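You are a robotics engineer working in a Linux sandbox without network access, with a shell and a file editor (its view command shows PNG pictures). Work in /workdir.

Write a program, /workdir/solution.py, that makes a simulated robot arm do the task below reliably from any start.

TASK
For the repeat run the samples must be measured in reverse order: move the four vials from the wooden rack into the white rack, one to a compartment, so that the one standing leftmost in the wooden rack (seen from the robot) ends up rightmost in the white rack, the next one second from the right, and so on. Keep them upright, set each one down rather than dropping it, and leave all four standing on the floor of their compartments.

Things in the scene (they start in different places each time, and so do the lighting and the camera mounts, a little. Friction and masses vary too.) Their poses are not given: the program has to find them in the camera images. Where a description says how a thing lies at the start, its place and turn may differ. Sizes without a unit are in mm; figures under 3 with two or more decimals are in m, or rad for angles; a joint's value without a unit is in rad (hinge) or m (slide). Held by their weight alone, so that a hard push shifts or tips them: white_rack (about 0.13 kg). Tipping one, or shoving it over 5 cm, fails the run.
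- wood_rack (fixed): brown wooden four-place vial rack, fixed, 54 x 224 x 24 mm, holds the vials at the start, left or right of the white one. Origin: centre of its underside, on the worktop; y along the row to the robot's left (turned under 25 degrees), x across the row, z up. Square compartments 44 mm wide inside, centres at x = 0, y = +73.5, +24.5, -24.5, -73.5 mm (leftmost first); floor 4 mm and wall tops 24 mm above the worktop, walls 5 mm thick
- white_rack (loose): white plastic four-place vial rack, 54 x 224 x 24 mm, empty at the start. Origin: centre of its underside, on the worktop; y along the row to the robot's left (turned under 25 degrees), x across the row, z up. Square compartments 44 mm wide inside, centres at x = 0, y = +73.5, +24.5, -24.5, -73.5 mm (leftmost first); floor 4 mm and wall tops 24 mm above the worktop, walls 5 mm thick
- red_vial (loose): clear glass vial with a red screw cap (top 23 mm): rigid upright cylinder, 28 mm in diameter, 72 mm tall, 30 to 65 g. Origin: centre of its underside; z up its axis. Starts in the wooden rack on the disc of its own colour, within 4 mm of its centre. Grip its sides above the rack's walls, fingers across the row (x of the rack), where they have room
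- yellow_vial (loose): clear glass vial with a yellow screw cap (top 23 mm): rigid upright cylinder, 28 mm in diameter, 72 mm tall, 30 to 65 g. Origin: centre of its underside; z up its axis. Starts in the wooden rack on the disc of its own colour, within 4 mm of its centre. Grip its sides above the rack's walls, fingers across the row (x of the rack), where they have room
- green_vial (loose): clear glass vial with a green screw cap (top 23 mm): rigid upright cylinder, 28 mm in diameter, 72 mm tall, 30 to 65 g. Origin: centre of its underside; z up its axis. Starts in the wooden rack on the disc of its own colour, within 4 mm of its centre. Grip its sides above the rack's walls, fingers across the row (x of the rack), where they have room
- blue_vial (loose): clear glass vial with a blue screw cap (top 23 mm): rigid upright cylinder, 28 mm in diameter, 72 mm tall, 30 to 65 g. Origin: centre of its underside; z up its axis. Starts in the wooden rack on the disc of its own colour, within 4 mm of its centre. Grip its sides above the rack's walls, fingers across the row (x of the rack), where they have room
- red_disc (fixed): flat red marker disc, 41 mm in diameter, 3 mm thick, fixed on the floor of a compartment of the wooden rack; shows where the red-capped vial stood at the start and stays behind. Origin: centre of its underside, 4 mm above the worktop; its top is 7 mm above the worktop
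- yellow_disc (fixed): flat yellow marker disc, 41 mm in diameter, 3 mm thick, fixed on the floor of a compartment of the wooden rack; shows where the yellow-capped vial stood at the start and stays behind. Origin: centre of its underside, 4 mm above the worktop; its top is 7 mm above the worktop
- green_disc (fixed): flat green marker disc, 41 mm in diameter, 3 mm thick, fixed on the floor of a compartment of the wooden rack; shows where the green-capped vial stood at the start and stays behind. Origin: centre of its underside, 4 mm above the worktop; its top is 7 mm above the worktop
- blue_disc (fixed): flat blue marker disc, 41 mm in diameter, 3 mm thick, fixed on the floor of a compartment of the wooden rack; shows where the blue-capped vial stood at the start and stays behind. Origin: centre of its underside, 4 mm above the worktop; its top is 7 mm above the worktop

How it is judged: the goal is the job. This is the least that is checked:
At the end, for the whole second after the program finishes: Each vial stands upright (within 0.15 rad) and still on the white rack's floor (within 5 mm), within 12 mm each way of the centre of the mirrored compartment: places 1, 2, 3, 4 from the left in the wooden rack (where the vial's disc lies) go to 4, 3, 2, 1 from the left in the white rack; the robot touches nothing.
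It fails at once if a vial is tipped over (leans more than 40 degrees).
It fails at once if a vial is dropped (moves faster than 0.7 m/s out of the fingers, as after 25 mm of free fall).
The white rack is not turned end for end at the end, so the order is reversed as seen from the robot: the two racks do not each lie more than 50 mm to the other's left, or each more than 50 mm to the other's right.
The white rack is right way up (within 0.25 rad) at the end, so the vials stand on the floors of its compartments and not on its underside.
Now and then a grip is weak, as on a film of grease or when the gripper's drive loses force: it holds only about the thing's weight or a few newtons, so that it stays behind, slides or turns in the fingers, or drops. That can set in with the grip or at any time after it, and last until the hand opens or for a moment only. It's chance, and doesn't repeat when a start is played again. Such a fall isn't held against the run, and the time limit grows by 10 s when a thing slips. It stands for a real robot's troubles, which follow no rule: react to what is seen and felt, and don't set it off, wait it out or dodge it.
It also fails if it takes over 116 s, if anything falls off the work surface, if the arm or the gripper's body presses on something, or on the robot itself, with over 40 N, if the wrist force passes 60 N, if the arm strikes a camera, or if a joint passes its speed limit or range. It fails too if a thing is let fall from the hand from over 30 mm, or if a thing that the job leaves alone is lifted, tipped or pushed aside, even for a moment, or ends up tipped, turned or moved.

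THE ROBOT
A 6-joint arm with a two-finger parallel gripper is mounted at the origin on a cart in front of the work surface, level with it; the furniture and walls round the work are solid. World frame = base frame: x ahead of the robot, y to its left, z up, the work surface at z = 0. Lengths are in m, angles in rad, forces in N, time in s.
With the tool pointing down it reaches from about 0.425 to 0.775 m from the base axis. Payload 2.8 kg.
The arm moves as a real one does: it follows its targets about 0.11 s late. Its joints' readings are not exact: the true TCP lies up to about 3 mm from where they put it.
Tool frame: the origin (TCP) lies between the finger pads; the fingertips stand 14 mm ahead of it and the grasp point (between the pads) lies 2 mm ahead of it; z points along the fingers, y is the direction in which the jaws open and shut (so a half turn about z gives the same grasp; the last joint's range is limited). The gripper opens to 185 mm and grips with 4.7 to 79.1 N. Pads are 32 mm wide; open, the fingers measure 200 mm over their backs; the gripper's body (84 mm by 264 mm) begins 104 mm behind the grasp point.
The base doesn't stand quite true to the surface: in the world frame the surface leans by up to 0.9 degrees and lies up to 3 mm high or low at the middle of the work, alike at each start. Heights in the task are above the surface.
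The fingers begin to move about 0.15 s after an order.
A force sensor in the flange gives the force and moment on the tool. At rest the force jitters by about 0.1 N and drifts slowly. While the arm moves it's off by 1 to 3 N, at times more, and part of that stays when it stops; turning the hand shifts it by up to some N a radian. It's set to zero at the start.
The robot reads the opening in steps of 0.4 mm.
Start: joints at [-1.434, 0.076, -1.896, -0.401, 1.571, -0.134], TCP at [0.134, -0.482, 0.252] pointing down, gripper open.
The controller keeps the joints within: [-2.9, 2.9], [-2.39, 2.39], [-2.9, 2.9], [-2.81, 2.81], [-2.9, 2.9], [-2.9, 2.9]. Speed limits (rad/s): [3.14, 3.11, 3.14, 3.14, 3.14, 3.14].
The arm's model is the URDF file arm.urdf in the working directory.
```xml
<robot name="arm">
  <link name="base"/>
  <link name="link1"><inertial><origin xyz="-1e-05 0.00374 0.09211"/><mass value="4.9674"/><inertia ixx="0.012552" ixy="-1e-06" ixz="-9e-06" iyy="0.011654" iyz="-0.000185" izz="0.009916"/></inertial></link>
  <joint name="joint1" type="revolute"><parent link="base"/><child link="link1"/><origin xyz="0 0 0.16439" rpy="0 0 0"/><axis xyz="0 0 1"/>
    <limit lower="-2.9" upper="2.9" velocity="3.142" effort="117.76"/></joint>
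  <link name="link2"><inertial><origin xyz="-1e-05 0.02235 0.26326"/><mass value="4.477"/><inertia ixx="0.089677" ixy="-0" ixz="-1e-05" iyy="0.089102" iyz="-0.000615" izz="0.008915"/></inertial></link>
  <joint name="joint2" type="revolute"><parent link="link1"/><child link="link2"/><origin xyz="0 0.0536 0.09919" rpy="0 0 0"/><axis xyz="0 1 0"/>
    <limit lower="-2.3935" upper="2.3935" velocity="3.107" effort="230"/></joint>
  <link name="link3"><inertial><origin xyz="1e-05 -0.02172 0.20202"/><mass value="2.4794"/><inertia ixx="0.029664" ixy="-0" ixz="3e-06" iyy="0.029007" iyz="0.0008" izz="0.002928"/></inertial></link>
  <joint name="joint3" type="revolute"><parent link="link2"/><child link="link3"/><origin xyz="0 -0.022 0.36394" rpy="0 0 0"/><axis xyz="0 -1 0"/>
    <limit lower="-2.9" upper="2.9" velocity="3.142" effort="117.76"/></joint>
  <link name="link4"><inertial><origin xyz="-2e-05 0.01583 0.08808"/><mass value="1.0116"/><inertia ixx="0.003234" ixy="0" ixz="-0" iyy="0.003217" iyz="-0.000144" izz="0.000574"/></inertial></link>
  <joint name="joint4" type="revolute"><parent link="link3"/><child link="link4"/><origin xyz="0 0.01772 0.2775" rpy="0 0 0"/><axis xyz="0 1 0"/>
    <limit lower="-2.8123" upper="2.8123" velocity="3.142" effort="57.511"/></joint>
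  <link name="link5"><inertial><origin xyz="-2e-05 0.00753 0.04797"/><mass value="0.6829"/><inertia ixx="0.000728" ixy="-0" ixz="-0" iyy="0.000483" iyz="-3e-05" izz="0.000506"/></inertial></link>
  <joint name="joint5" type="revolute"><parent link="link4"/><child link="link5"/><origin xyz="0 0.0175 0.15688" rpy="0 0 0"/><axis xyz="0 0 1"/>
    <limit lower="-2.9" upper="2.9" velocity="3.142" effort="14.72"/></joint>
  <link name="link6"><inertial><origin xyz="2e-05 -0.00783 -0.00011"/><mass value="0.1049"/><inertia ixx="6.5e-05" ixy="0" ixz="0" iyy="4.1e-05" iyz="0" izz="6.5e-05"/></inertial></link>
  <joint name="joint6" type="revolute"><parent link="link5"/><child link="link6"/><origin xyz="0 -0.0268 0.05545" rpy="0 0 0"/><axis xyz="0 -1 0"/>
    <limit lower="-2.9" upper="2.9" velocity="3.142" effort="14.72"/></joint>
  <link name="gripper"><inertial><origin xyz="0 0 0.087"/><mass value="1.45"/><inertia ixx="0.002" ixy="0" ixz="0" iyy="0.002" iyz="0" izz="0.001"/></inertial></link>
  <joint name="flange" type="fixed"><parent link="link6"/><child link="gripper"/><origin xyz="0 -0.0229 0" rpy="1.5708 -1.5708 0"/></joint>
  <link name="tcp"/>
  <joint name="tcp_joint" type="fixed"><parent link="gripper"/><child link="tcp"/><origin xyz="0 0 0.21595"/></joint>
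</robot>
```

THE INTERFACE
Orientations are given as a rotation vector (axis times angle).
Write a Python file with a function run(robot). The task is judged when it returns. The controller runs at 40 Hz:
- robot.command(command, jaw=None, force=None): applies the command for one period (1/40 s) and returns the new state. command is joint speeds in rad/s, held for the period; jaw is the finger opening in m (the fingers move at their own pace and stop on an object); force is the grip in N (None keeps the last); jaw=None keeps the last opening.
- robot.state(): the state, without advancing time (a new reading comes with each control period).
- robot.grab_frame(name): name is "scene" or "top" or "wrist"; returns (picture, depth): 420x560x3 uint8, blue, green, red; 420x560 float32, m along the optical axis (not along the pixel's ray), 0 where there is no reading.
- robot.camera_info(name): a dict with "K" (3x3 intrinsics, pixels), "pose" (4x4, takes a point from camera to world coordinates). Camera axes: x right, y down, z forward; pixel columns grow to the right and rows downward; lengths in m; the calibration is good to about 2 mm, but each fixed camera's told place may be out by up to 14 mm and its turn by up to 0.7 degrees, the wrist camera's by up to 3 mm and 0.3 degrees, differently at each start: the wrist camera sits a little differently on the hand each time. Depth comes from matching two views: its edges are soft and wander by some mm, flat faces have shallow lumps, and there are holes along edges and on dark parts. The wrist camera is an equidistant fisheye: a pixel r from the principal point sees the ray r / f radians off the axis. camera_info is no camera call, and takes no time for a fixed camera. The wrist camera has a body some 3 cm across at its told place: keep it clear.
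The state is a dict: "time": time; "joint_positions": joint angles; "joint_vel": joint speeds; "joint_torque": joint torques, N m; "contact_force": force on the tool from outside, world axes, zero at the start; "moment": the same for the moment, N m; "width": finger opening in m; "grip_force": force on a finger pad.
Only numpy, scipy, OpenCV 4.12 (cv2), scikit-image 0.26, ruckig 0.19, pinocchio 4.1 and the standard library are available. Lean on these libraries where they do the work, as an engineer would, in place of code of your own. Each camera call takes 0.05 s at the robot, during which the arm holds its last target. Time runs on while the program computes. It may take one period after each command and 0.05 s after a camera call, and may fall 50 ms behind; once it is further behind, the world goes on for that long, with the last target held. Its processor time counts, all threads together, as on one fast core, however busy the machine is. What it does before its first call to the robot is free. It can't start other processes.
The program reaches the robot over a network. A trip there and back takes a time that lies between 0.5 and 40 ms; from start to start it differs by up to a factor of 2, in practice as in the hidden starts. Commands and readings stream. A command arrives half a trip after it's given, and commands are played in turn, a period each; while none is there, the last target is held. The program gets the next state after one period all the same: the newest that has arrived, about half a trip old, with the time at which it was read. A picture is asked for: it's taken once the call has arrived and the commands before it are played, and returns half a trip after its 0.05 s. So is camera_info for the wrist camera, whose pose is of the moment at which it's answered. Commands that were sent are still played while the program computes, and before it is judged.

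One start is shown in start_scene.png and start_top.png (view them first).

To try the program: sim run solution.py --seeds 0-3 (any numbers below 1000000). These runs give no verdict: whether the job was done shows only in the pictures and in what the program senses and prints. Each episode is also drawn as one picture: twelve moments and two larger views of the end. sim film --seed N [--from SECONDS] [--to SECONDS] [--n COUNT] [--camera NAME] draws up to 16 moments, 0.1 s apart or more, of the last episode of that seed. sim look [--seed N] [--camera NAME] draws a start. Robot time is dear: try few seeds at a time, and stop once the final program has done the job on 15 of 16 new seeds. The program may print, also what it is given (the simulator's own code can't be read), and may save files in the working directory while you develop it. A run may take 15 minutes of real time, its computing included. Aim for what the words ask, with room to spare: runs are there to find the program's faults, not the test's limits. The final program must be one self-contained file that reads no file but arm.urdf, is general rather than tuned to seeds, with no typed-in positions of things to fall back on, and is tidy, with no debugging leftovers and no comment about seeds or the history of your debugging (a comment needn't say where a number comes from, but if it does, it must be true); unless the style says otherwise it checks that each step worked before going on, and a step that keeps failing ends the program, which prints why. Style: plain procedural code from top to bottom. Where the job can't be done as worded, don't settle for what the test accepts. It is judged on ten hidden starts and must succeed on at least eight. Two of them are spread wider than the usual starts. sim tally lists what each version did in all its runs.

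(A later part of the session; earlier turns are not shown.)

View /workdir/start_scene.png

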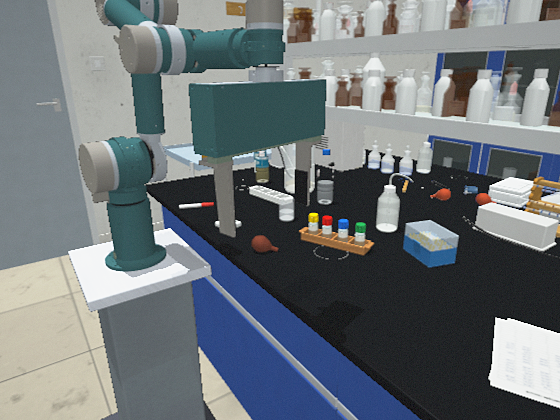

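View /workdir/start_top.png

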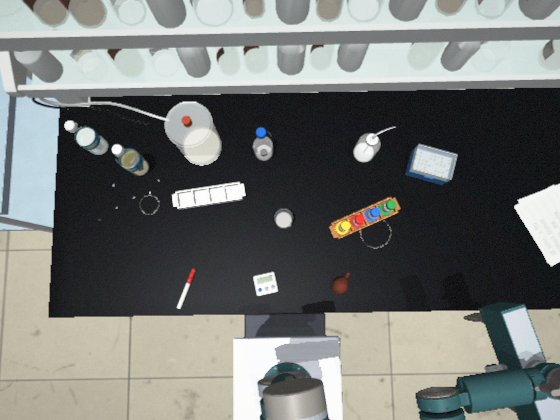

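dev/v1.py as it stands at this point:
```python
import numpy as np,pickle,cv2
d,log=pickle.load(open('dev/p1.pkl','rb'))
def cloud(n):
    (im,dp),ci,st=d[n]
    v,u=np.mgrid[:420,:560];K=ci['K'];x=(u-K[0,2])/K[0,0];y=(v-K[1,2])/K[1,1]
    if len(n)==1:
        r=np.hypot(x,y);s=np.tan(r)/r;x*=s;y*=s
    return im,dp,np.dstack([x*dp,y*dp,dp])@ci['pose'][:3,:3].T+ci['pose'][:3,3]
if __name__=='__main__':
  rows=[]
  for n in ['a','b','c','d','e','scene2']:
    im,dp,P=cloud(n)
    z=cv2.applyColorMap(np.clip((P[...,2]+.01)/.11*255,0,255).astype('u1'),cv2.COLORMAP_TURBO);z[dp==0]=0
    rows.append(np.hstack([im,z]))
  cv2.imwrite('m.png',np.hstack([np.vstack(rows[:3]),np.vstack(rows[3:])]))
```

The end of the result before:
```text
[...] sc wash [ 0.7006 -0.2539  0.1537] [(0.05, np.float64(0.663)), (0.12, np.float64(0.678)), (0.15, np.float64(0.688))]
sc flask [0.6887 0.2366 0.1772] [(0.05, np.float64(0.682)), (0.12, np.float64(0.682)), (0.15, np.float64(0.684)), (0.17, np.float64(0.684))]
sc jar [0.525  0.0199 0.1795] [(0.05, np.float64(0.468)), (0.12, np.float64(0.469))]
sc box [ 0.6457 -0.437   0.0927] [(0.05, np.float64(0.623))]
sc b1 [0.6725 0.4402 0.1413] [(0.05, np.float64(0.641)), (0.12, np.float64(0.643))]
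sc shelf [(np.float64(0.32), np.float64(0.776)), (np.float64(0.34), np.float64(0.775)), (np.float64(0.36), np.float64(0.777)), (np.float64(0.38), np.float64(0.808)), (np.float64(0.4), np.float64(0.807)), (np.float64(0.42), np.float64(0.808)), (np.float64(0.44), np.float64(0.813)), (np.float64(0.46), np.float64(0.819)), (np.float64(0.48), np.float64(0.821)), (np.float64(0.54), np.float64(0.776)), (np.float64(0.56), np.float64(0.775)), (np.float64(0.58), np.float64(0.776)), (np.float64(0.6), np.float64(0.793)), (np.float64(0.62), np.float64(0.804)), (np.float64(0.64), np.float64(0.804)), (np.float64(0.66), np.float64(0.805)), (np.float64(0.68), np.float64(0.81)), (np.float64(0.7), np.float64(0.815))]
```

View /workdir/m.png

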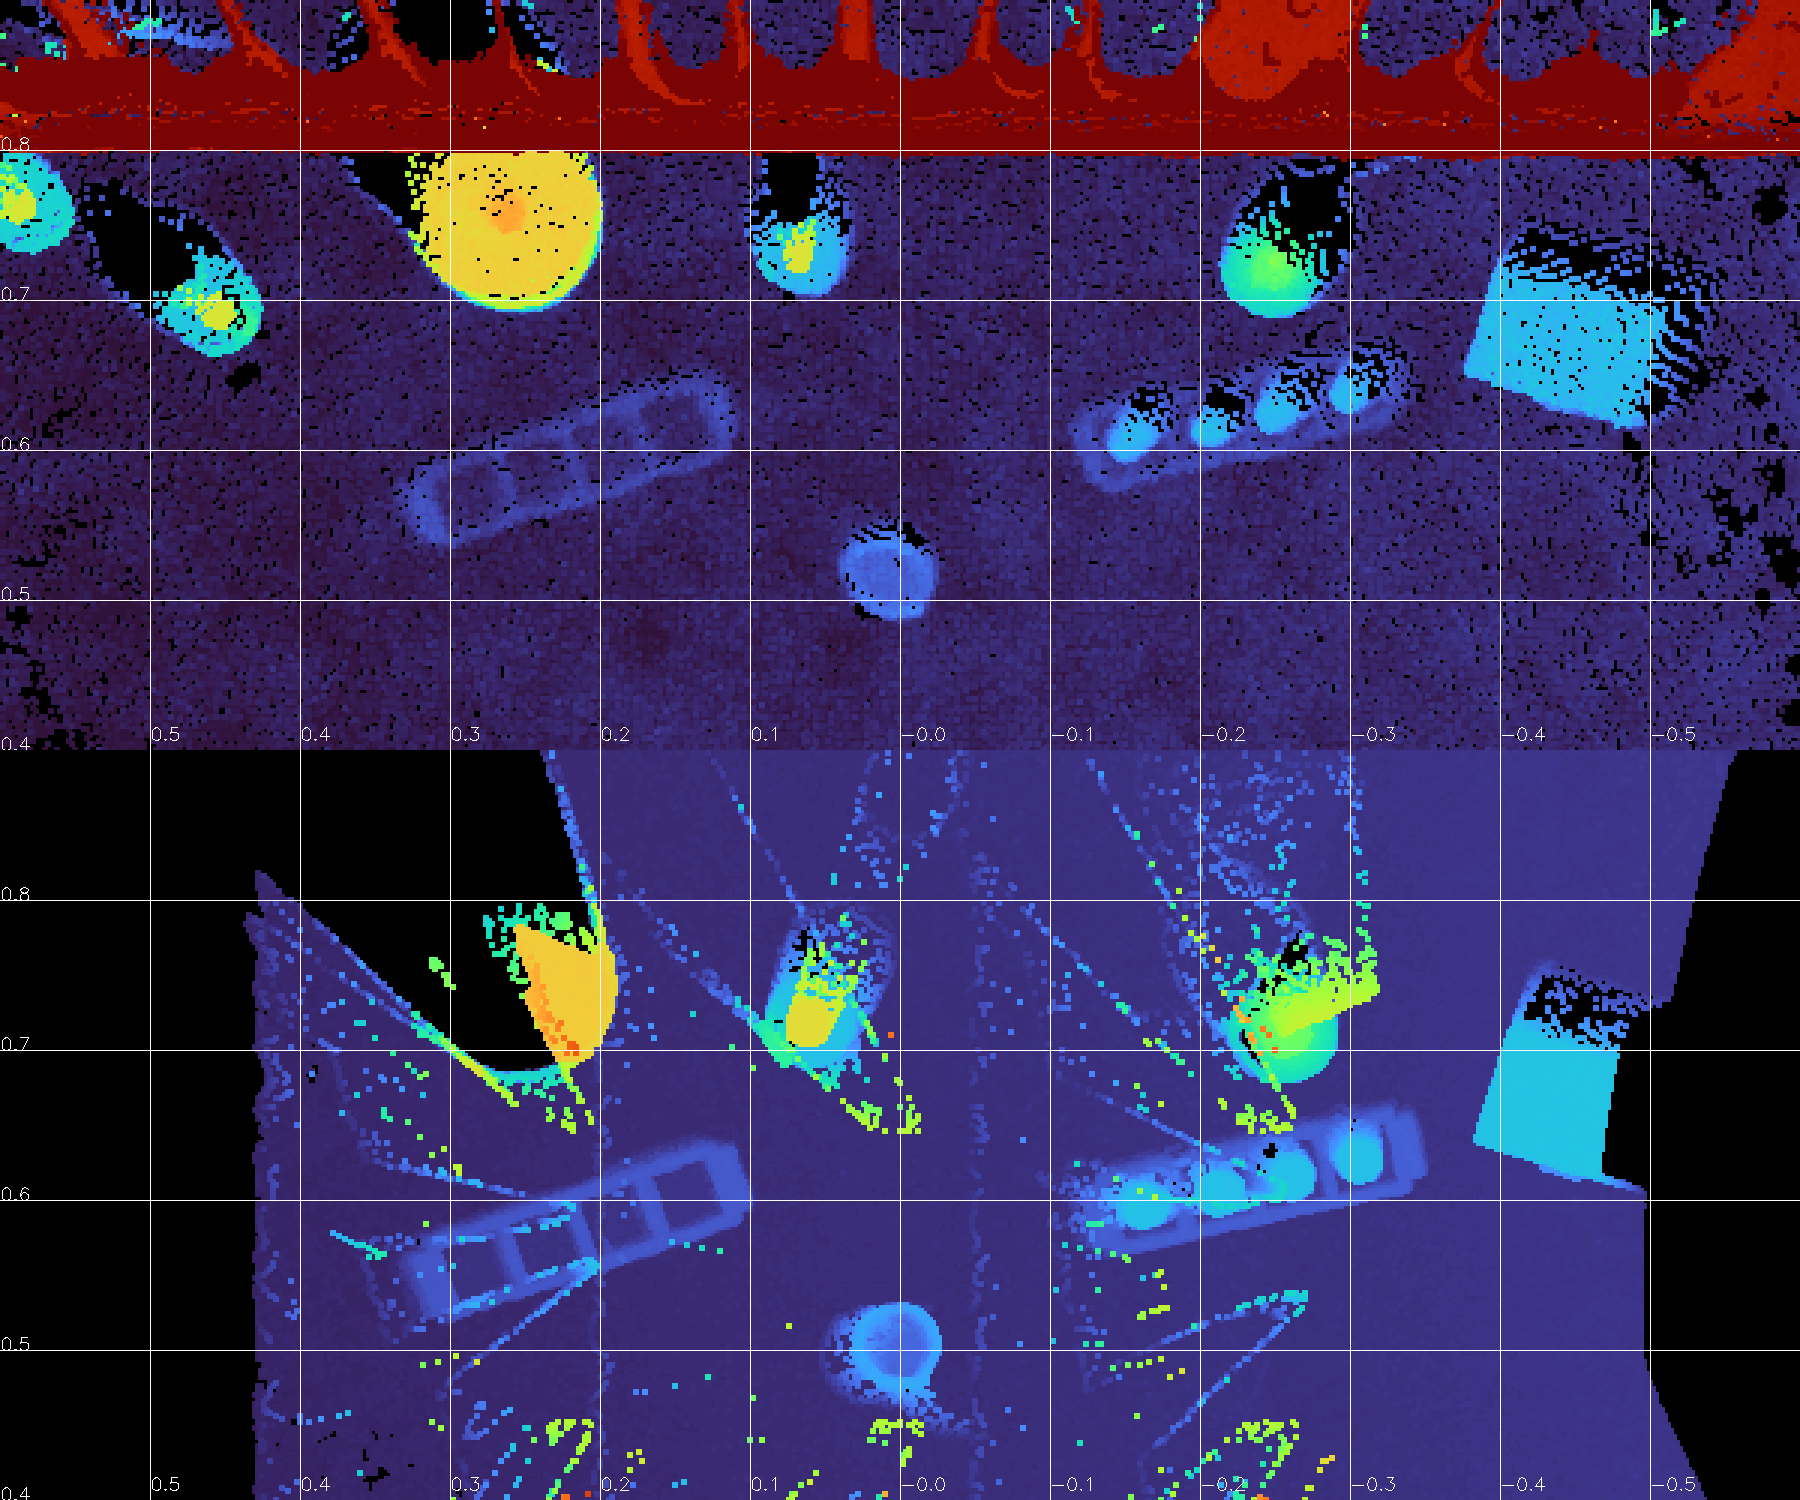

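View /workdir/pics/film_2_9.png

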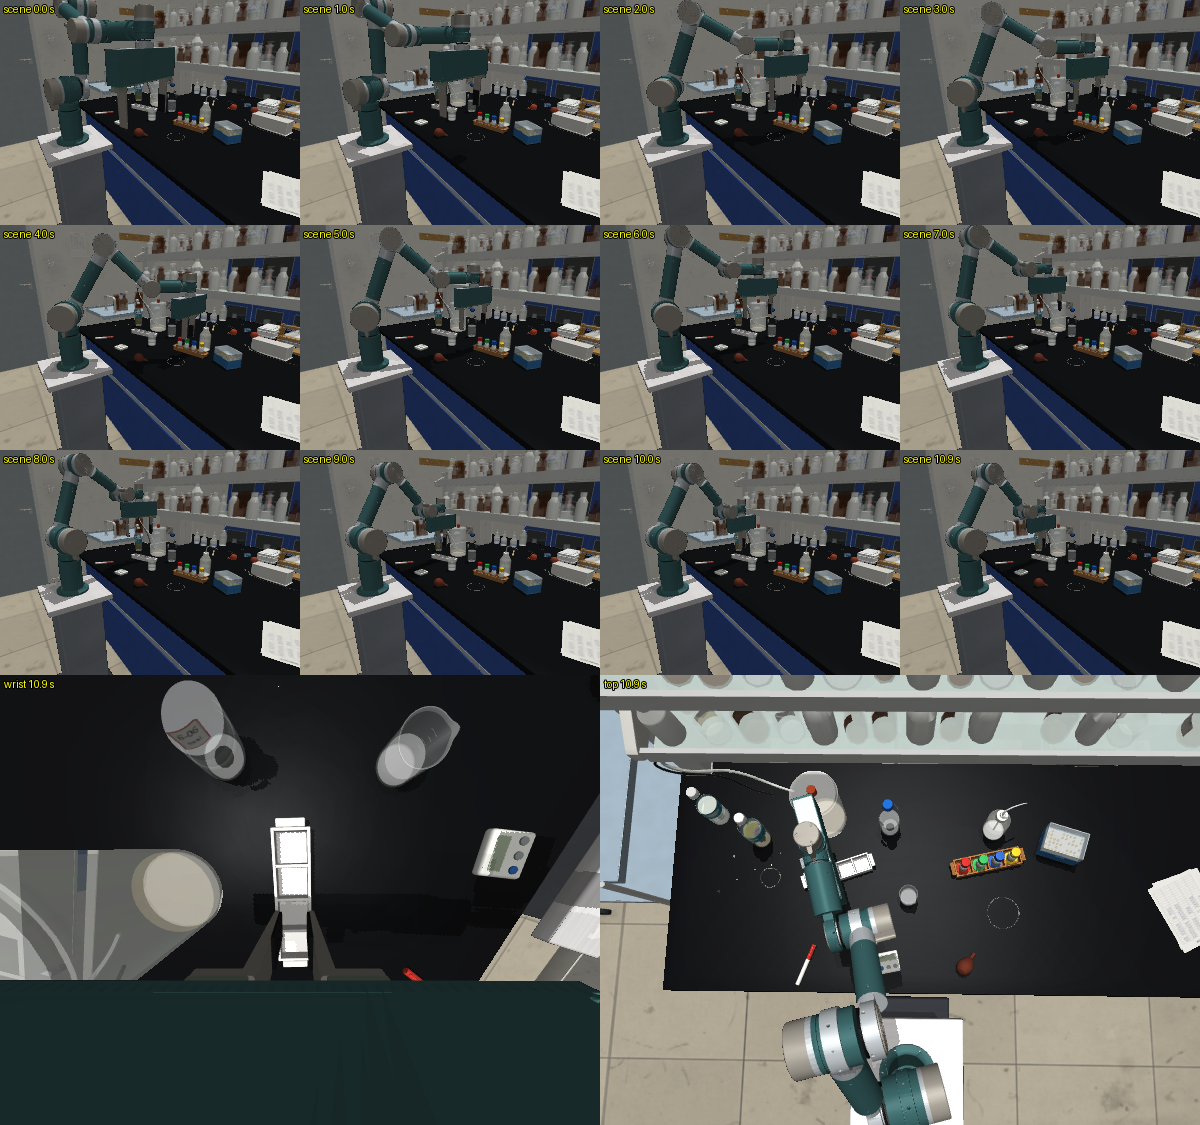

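```bash
cd /workdir; time (seq 13 90 | xargs -P4 -I{} sim look --seed {} --camera top >/dev/null); cat > dev/v3.py <<'E'
import sys;sys.path.insert(0,'dev')
from v1 import *
ref=cv2.imread('pics/look_9.png');ci=d['top'][1];K=ci['K'];T=ci['pose']
def w(u,v,z):
    r=T[:3,:3]@np.linalg.solve(K,[u,v,1]);return (T[:3,3]+r*(z-T[2,3])/r[2])[:2]-[.014,.004]
sift=cv2.SIFT_create();mask=np.zeros((420,560),'u1');mask[90:305]=255;k0,d0=sift.detectAndCompute(ref,mask)
out=np.zeros((500,1200,3),'u1');res=[]
for s in range(1,91):
    im=cv2.imread(f'pics/look_{s}.png');k,dd=sift.detectAndCompute(im,None)
    mm=[a for a,b in cv2.BFMatcher().knnMatch(d0,dd,k=2) if a.distance<.8*b.distance]
    A,_=cv2.estimateAffinePartial2D(np.float32([k[a.trainIdx].pt for a in mm]),np.float32([k0[a.queryIdx].pt for a in mm]))
    im=cv2.warpAffine(im,A,(560,420));g=(im.max(2)>120).astype('u1');g=cv2.morphologyEx(cv2.morphologyEx(g,cv2.MORPH_CLOSE,np.ones((3,3))),cv2.MORPH_OPEN,np.ones((4,4)))
    for c in cv2.findContours(g,cv2.RETR_LIST,1)[0]:
        (u,v),(a,b),an=cv2.minAreaRect(c)
        if 62<max(a,b)<85 and 13<min(a,b)<27 and 130<v<280:
            an=np.radians(an if a>b else an-90);p=w(u,v,.02);res.append([s,*p,np.degrees(an)])
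            for t in (-24,-8,8,24):
                q=w(u+t*np.cos(an),v+t*np.sin(an),.02);cv2.circle(out,(int((.6-q[1])*1000),int((.85-q[0])*1000)),3,(0,255,0),-1)
for x,y,r in ((.745,.255,60),(.717,.06,15),(.71,-.25,30),(.505,0,25),(.68,.45,15)):cv2.circle(out,(int((.6-y)*1000),int((.85-x)*1000)),r,(0,0,255),1)
cv2.line(out,(0,70),(1200,70),(0,0,255))
res=np.array(res);np.set_printoptions(precision=3,suppress=True)
for sg in (1,-1):
    r=res[res[:,2]*sg>0];print(len(r),r.min(0),r.max(0));print(r[np.argsort(-r[:,1])[:8]])
im=d['b'][0][0]
z=cv2.resize(cv2.convertScaleAbs(d['a'][0][0][200:340,380:560],alpha=1.5),None,fx=4,fy=4)
z2=cv2.resize(cv2.convertScaleAbs(d['e'][0][0][200:340,200:320],alpha=1.5),None,fx=4,fy=4)
cv2.imwrite('m.png',np.vstack([out,np.hstack([z,z2])]))
# finger outline on the plane x=16mm of the tool
Tc=np.array([[0.0001,-0.9687,-0.2484,0.082],[1.,0.0001,0,0.0069],[0.0001,-0.2484,0.9687,-0.1964]])
ims=[]
for n in 'abe':
    K=d[n][1]['K'];zz,yy=np.mgrid[-.11:.03:.0002,-.06:.06:.0002]
    if n=='a': yy=yy-.08
    Q=(np.dstack([0*yy+.0168,yy,zz])-Tc[:,3])@Tc[:,:3];r=np.hypot(Q[...,0],Q[...,1]);th=np.arctan2(r,Q[...,2])
    o=cv2.remap(cv2.convertScaleAbs(d[n][0][0],alpha=1.6),(K[0,2]+K[0,0]*th*Q[...,0]/r).astype('f4'),(K[1,2]+K[0,0]*th*Q[...,1]/r).astype('f4'),1)
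    o[::50,::2]=(0,0,255);o[::2,::50]=(0,0,255);ims.append(o)
cv2.imwrite('m2.png',np.hstack(ims))
E
python3 dev/v3.py
```

View /workdir/m.png

View /workdir/m2.png

```text
89 [  1.      0.42    0.081 -21.801] [90.     0.626  0.333 23.499]
[[ 69.      0.626   0.205  -9.273]
 [ 68.      0.622   0.146  -5.08 ]
 [ 50.      0.619   0.2   -20.556]
 [ 48.      0.612   0.222  -8.13 ]
 [ 90.      0.608   0.133   3.504]
 [ 55.      0.606   0.262 -19.29 ]
 [ 35.      0.605   0.081 -17.526]
 [ 81.      0.6     0.229  19.29 ]]
90 [  1.      0.402  -0.337 -21.801] [90.     0.636 -0.061 22.62 ]
[[ 48.      0.636  -0.097   0.   ]
 [ 39.      0.635  -0.124   9.462]
 [ 58.      0.625  -0.154  13.449]
 [ 69.      0.625  -0.068   3.945]
 [ 22.      0.617  -0.061  -6.789]
 [  6.      0.61   -0.118   8.297]
 [ 16.      0.608  -0.207   7.306]
 [  9.      0.608  -0.236 -11.821]]

real	0m38.364s
user	0m1.955s
sys	0m0.434s
```

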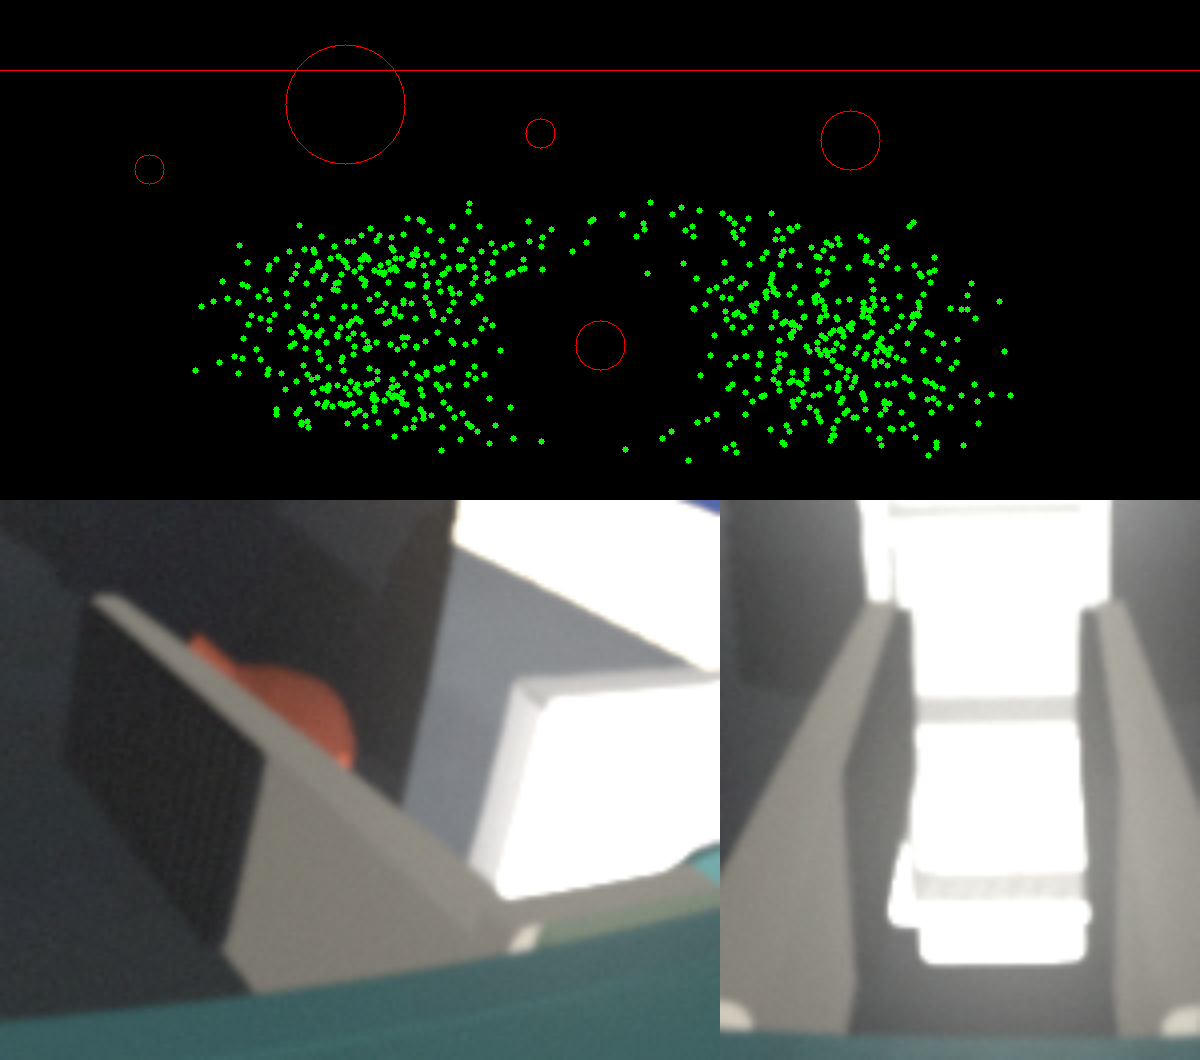

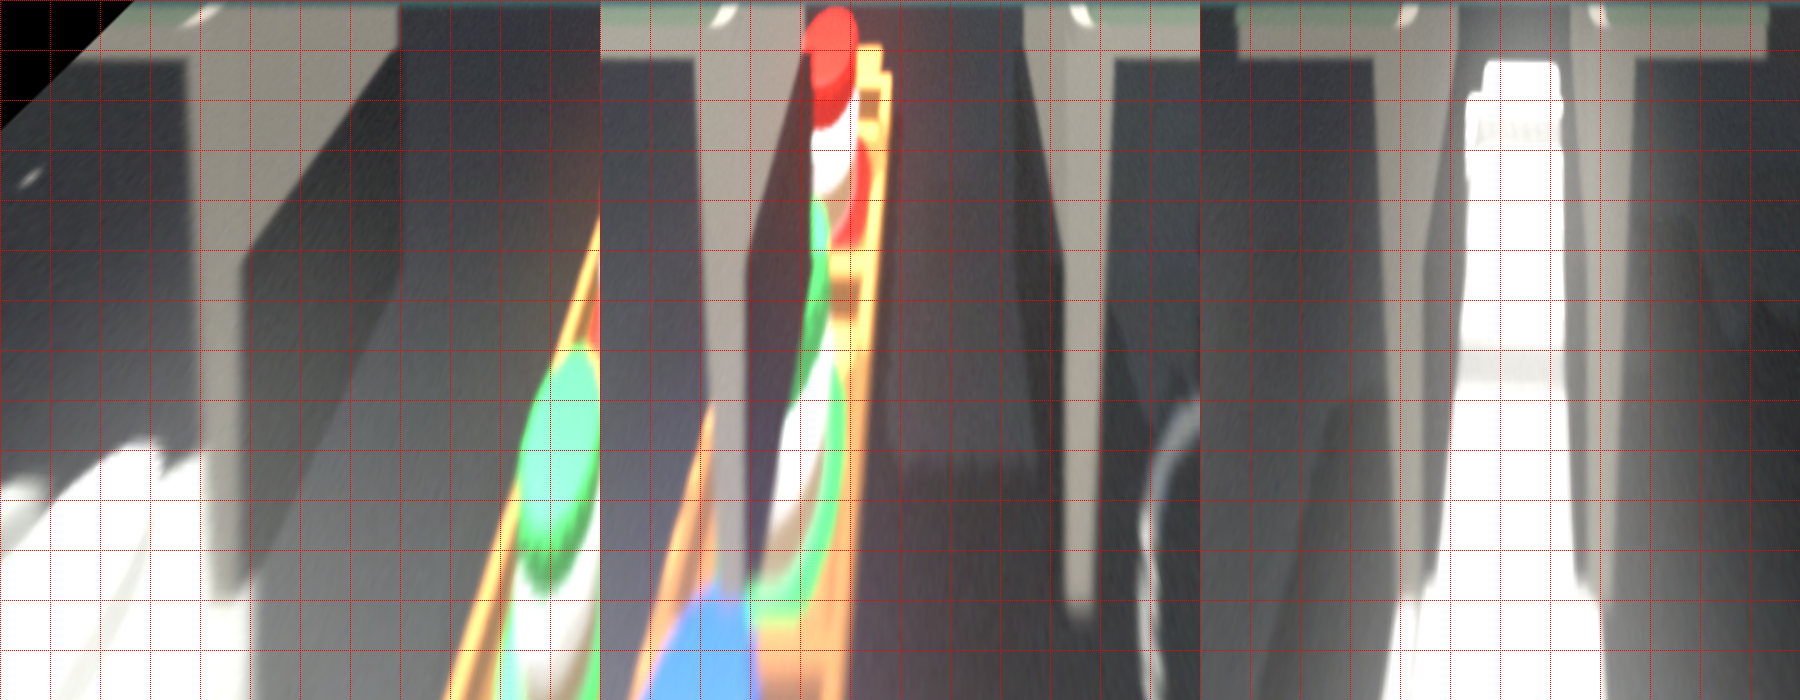

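```bash
cd /workdir; cat > dev/v4.py <<'E'
import sys;sys.path.insert(0,'dev')
from v1 import *
np.set_printoptions(precision=4,suppress=True,linewidth=150)
out=[]
for n in 'ab':
  im,dp,P=cloud(n);hsv=cv2.cvtColor(im,cv2.COLOR_BGR2HSV);row=[]
  for c in ((.598,-.16),(.606,-.21),(.615,-.257),(.63,-.303)):
    c=np.array(c)
    for i in range(3):
        k=(np.hypot(*(P[...,:2]-c).transpose(2,0,1))<.022)&(P[...,2]>.06)&(P[...,2]<.1)&(dp>0)
        if k.sum()<20:break
        zt=np.percentile(P[k][:,2],80);k&=P[...,2]>zt-.003;c=P[k][:,:2].mean(0)
    o=np.zeros((450,400,3),'u1');row.append(o)
    if k.sum()<20:continue
    Q=P[k];print(n,c,zt,np.median(Q[:,2]),Q[:,:2].std(0)*2,np.linalg.lstsq(np.c_[Q[:,:2]-c,np.ones(len(Q))],Q[:,2],rcond=None)[0],np.percentile(hsv[k],[5,50,95],axis=0).T.ravel())
    r=np.hypot(*(P[...,:2]-c).transpose(2,0,1));k=(r<.035)&(dp>0)
    for rr,z,col in zip(r[k],P[k][:,2],im[k]):cv2.circle(o,(int(rr*10000),int(430-z*5000)),1,col.tolist(),-1)
    cv2.line(o,(140,0),(140,450),(0,0,255))
  out.append(np.hstack(row))
  k=(abs(P[...,2]-.024)<.005)&(hsv[...,1]>80)&(dp>0);print('wood',np.percentile(hsv[k],[5,25,50,75,95],axis=0).T)
z=np.hstack([cv2.resize(d['b'][0][0][90:290,160:290],(400,616)),cv2.resize(d['a'][0][0][110:310,150:280],(400,616)),cv2.resize(d['top'][0][0][130:230,300:430],(800,616))])
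cv2.imwrite('m.png',np.vstack(out+[z]))
for n in 'de':
  im,dp,P=cloud(n);k=(abs(P[...,0]-.58)<.07)&(abs(P[...,1]-.2)<.14)&(dp>0);print(np.histogram(P[k][:,2],np.arange(-.006,.032,.002)))
st=[s for q,s in log];print(np.array([[s['time'],*s['contact_force'],s['width'],s['grip_force']] for s in st[96:150:2]]))
E
python3 dev/v4.py
```

View /workdir/m.png

```text
a [ 0.5973 -0.1648] 0.08107255021060336 0.0806812054969882 [0.0116 0.013 ] [0.0151 0.013  0.0806] [  1.   2.   2. 193. 201. 206. 184. 253. 254.]
a [ 0.6056 -0.215 ] 0.08185532789992614 0.08135854657490707 [0.012  0.0133] [0.0041 0.0005 0.0813] [ 65.    68.    69.   139.7  153.   158.   177.55 244.   247.  ]
a [ 0.6156 -0.2611] 0.08252200259702613 0.08217264476514408 [0.0129 0.0122] [0.0052 0.0166 0.0821] [104.5 111.  112.  135.  153.  160.  167.  199.  254. ]
a [ 0.6265 -0.3062] 0.08292804449366889 0.08247776167777493 [0.0122 0.0125] [ 0.015  -0.0134  0.0824] [ 29.  30.  30. 156. 159. 179. 252. 255. 255.]
wood [[ 11.  14.  15.  16.  23.]
 [109. 138. 145. 151. 156.]
 [117. 163. 217. 235. 245.]]
b [ 0.5961 -0.1642] 0.08105041696078773 0.08062553097543684 [0.0104 0.0143] [ 0.1173 -0.0632  0.0809] [  1.    2.    2.  192.  197.  202.  205.4 255.  255. ]
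b [ 0.5973 -0.2176] 0.08229462815395067 0.08230813535053663 [0.0035 0.0173] [ 1.4225 -0.0617  0.0847] [ 62.    66.    69.    45.9  149.   157.55  83.95 183.   252.  ]
b [ 0.6154 -0.2611] 0.08231448353050662 0.08188002064361671 [0.0125 0.0129] [-0.0417  0.0771  0.0821] [ 99. 111. 112. 118. 156. 170. 205. 228. 255.]
b [ 0.6268 -0.3058] 0.08288777909450715 0.08240901775163606 [0.0127 0.0123] [ 0.0058 -0.0119  0.0823] [ 30.  30.  30. 136. 139. 163. 255. 255. 255.]
wood [[  7.  13.  17.  21.  23.]
 [100. 126. 135. 143. 152.]
 [ 98. 181. 239. 252. 254.]]
(array([   0,   98, 4759, 9020, 2537, 2677,  471,  290,  257,  237,  236,  289,  313,  510, 1136,  734,   44,    0]), array([-0.006, -0.004, -0.002,  0.   ,  0.002,  0.004,  0.006,  0.008,  0.01 ,  0.012,  0.014,  0.016,  0.018,  0.02 ,  0.022,  0.024,  0.026,
        0.028,  0.03 ]))
(array([    0,   139,  8329, 12848,  4180,  3634,   425,   339,   303,   285,   286,   290,   420,   635,  1728,  1111,    32,    10]), array([-0.006, -0.004, -0.002,  0.   ,  0.002,  0.004,  0.006,  0.008,  0.01 ,  0.012,  0.014,  0.016,  0.018,  0.02 ,  0.022,  0.024,  0.026,
        0.028,  0.03 ]))
[[ 2.6333 -0.5552 -0.4964 -0.1443  0.1846  0.    ]
 [ 2.6833 -0.7304 -0.4856 -0.2487  0.1846  0.    ]
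 [ 2.7333 -0.6991 -0.5131 -0.0104  0.1846  0.    ]
 [ 2.7833 -0.5261 -0.494   0.0807  0.1842  0.    ]
 [ 2.8333 -0.8372 -0.5798  0.3308  0.1793  0.    ]
 [ 2.8833 -0.5706  0.1745  0.1002  0.1715  0.    ]
 [ 2.9333 -0.0116 -0.0894  1.0265  0.1626  0.    ]
 [ 2.9833 -0.0226 -0.7943  1.6338  0.1534  0.    ]
 [ 3.0333 -0.6051 -0.6983  1.3302  0.1441  0.    ]
 [ 3.0833 -1.1765 -1.1167  0.3906  0.1349  0.    ]
 [ 3.1333 -0.3243 -0.4772  0.186   0.1253  0.    ]
 [ 3.1833 -0.0108 -0.5161 -0.2757  0.1161  0.    ]
 [ 3.2333  0.1444 -0.2006  0.2064  0.1065  0.    ]
 [ 3.2833  0.221  -0.13   -0.0993  0.0973  0.    ]
 [ 3.3333  0.5906 -0.7363  0.6204  0.0877  0.    ]
 [ 3.3833  0.0362 -0.7924 -0.2861  0.0785  0.    ]
 [ 3.4333 -0.4104 -0.6359 -1.3736  0.0689  0.    ]
 [ 3.4833 -0.798  -0.6317 -1.2955  0.0632  0.    ]
 [ 3.5333 -0.1227 -0.3673 -0.592   0.0611  0.    ]
 [ 3.5833  0.1313 -0.0483 -0.7703  0.0604  0.    ]
 [ 3.6333 -0.0028 -0.0629 -0.2163  0.06    0.    ]
 [ 3.6833 -0.461  -0.1486 -0.6305  0.06    0.    ]
 [ 3.7333 -0.0614 -0.747  -0.0234  0.06    0.    ]
 [ 3.7833  0.0012 -0.2551 -0.2297  0.06    0.    ]
 [ 3.8333  0.0187 -0.5601 -0.2222  0.06    0.    ]
 [ 3.8833 -0.0656 -0.2481 -0.3323  0.06    0.    ]
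 [ 3.9333  0.0216 -0.374  -0.403   0.06    0.    ]]
```

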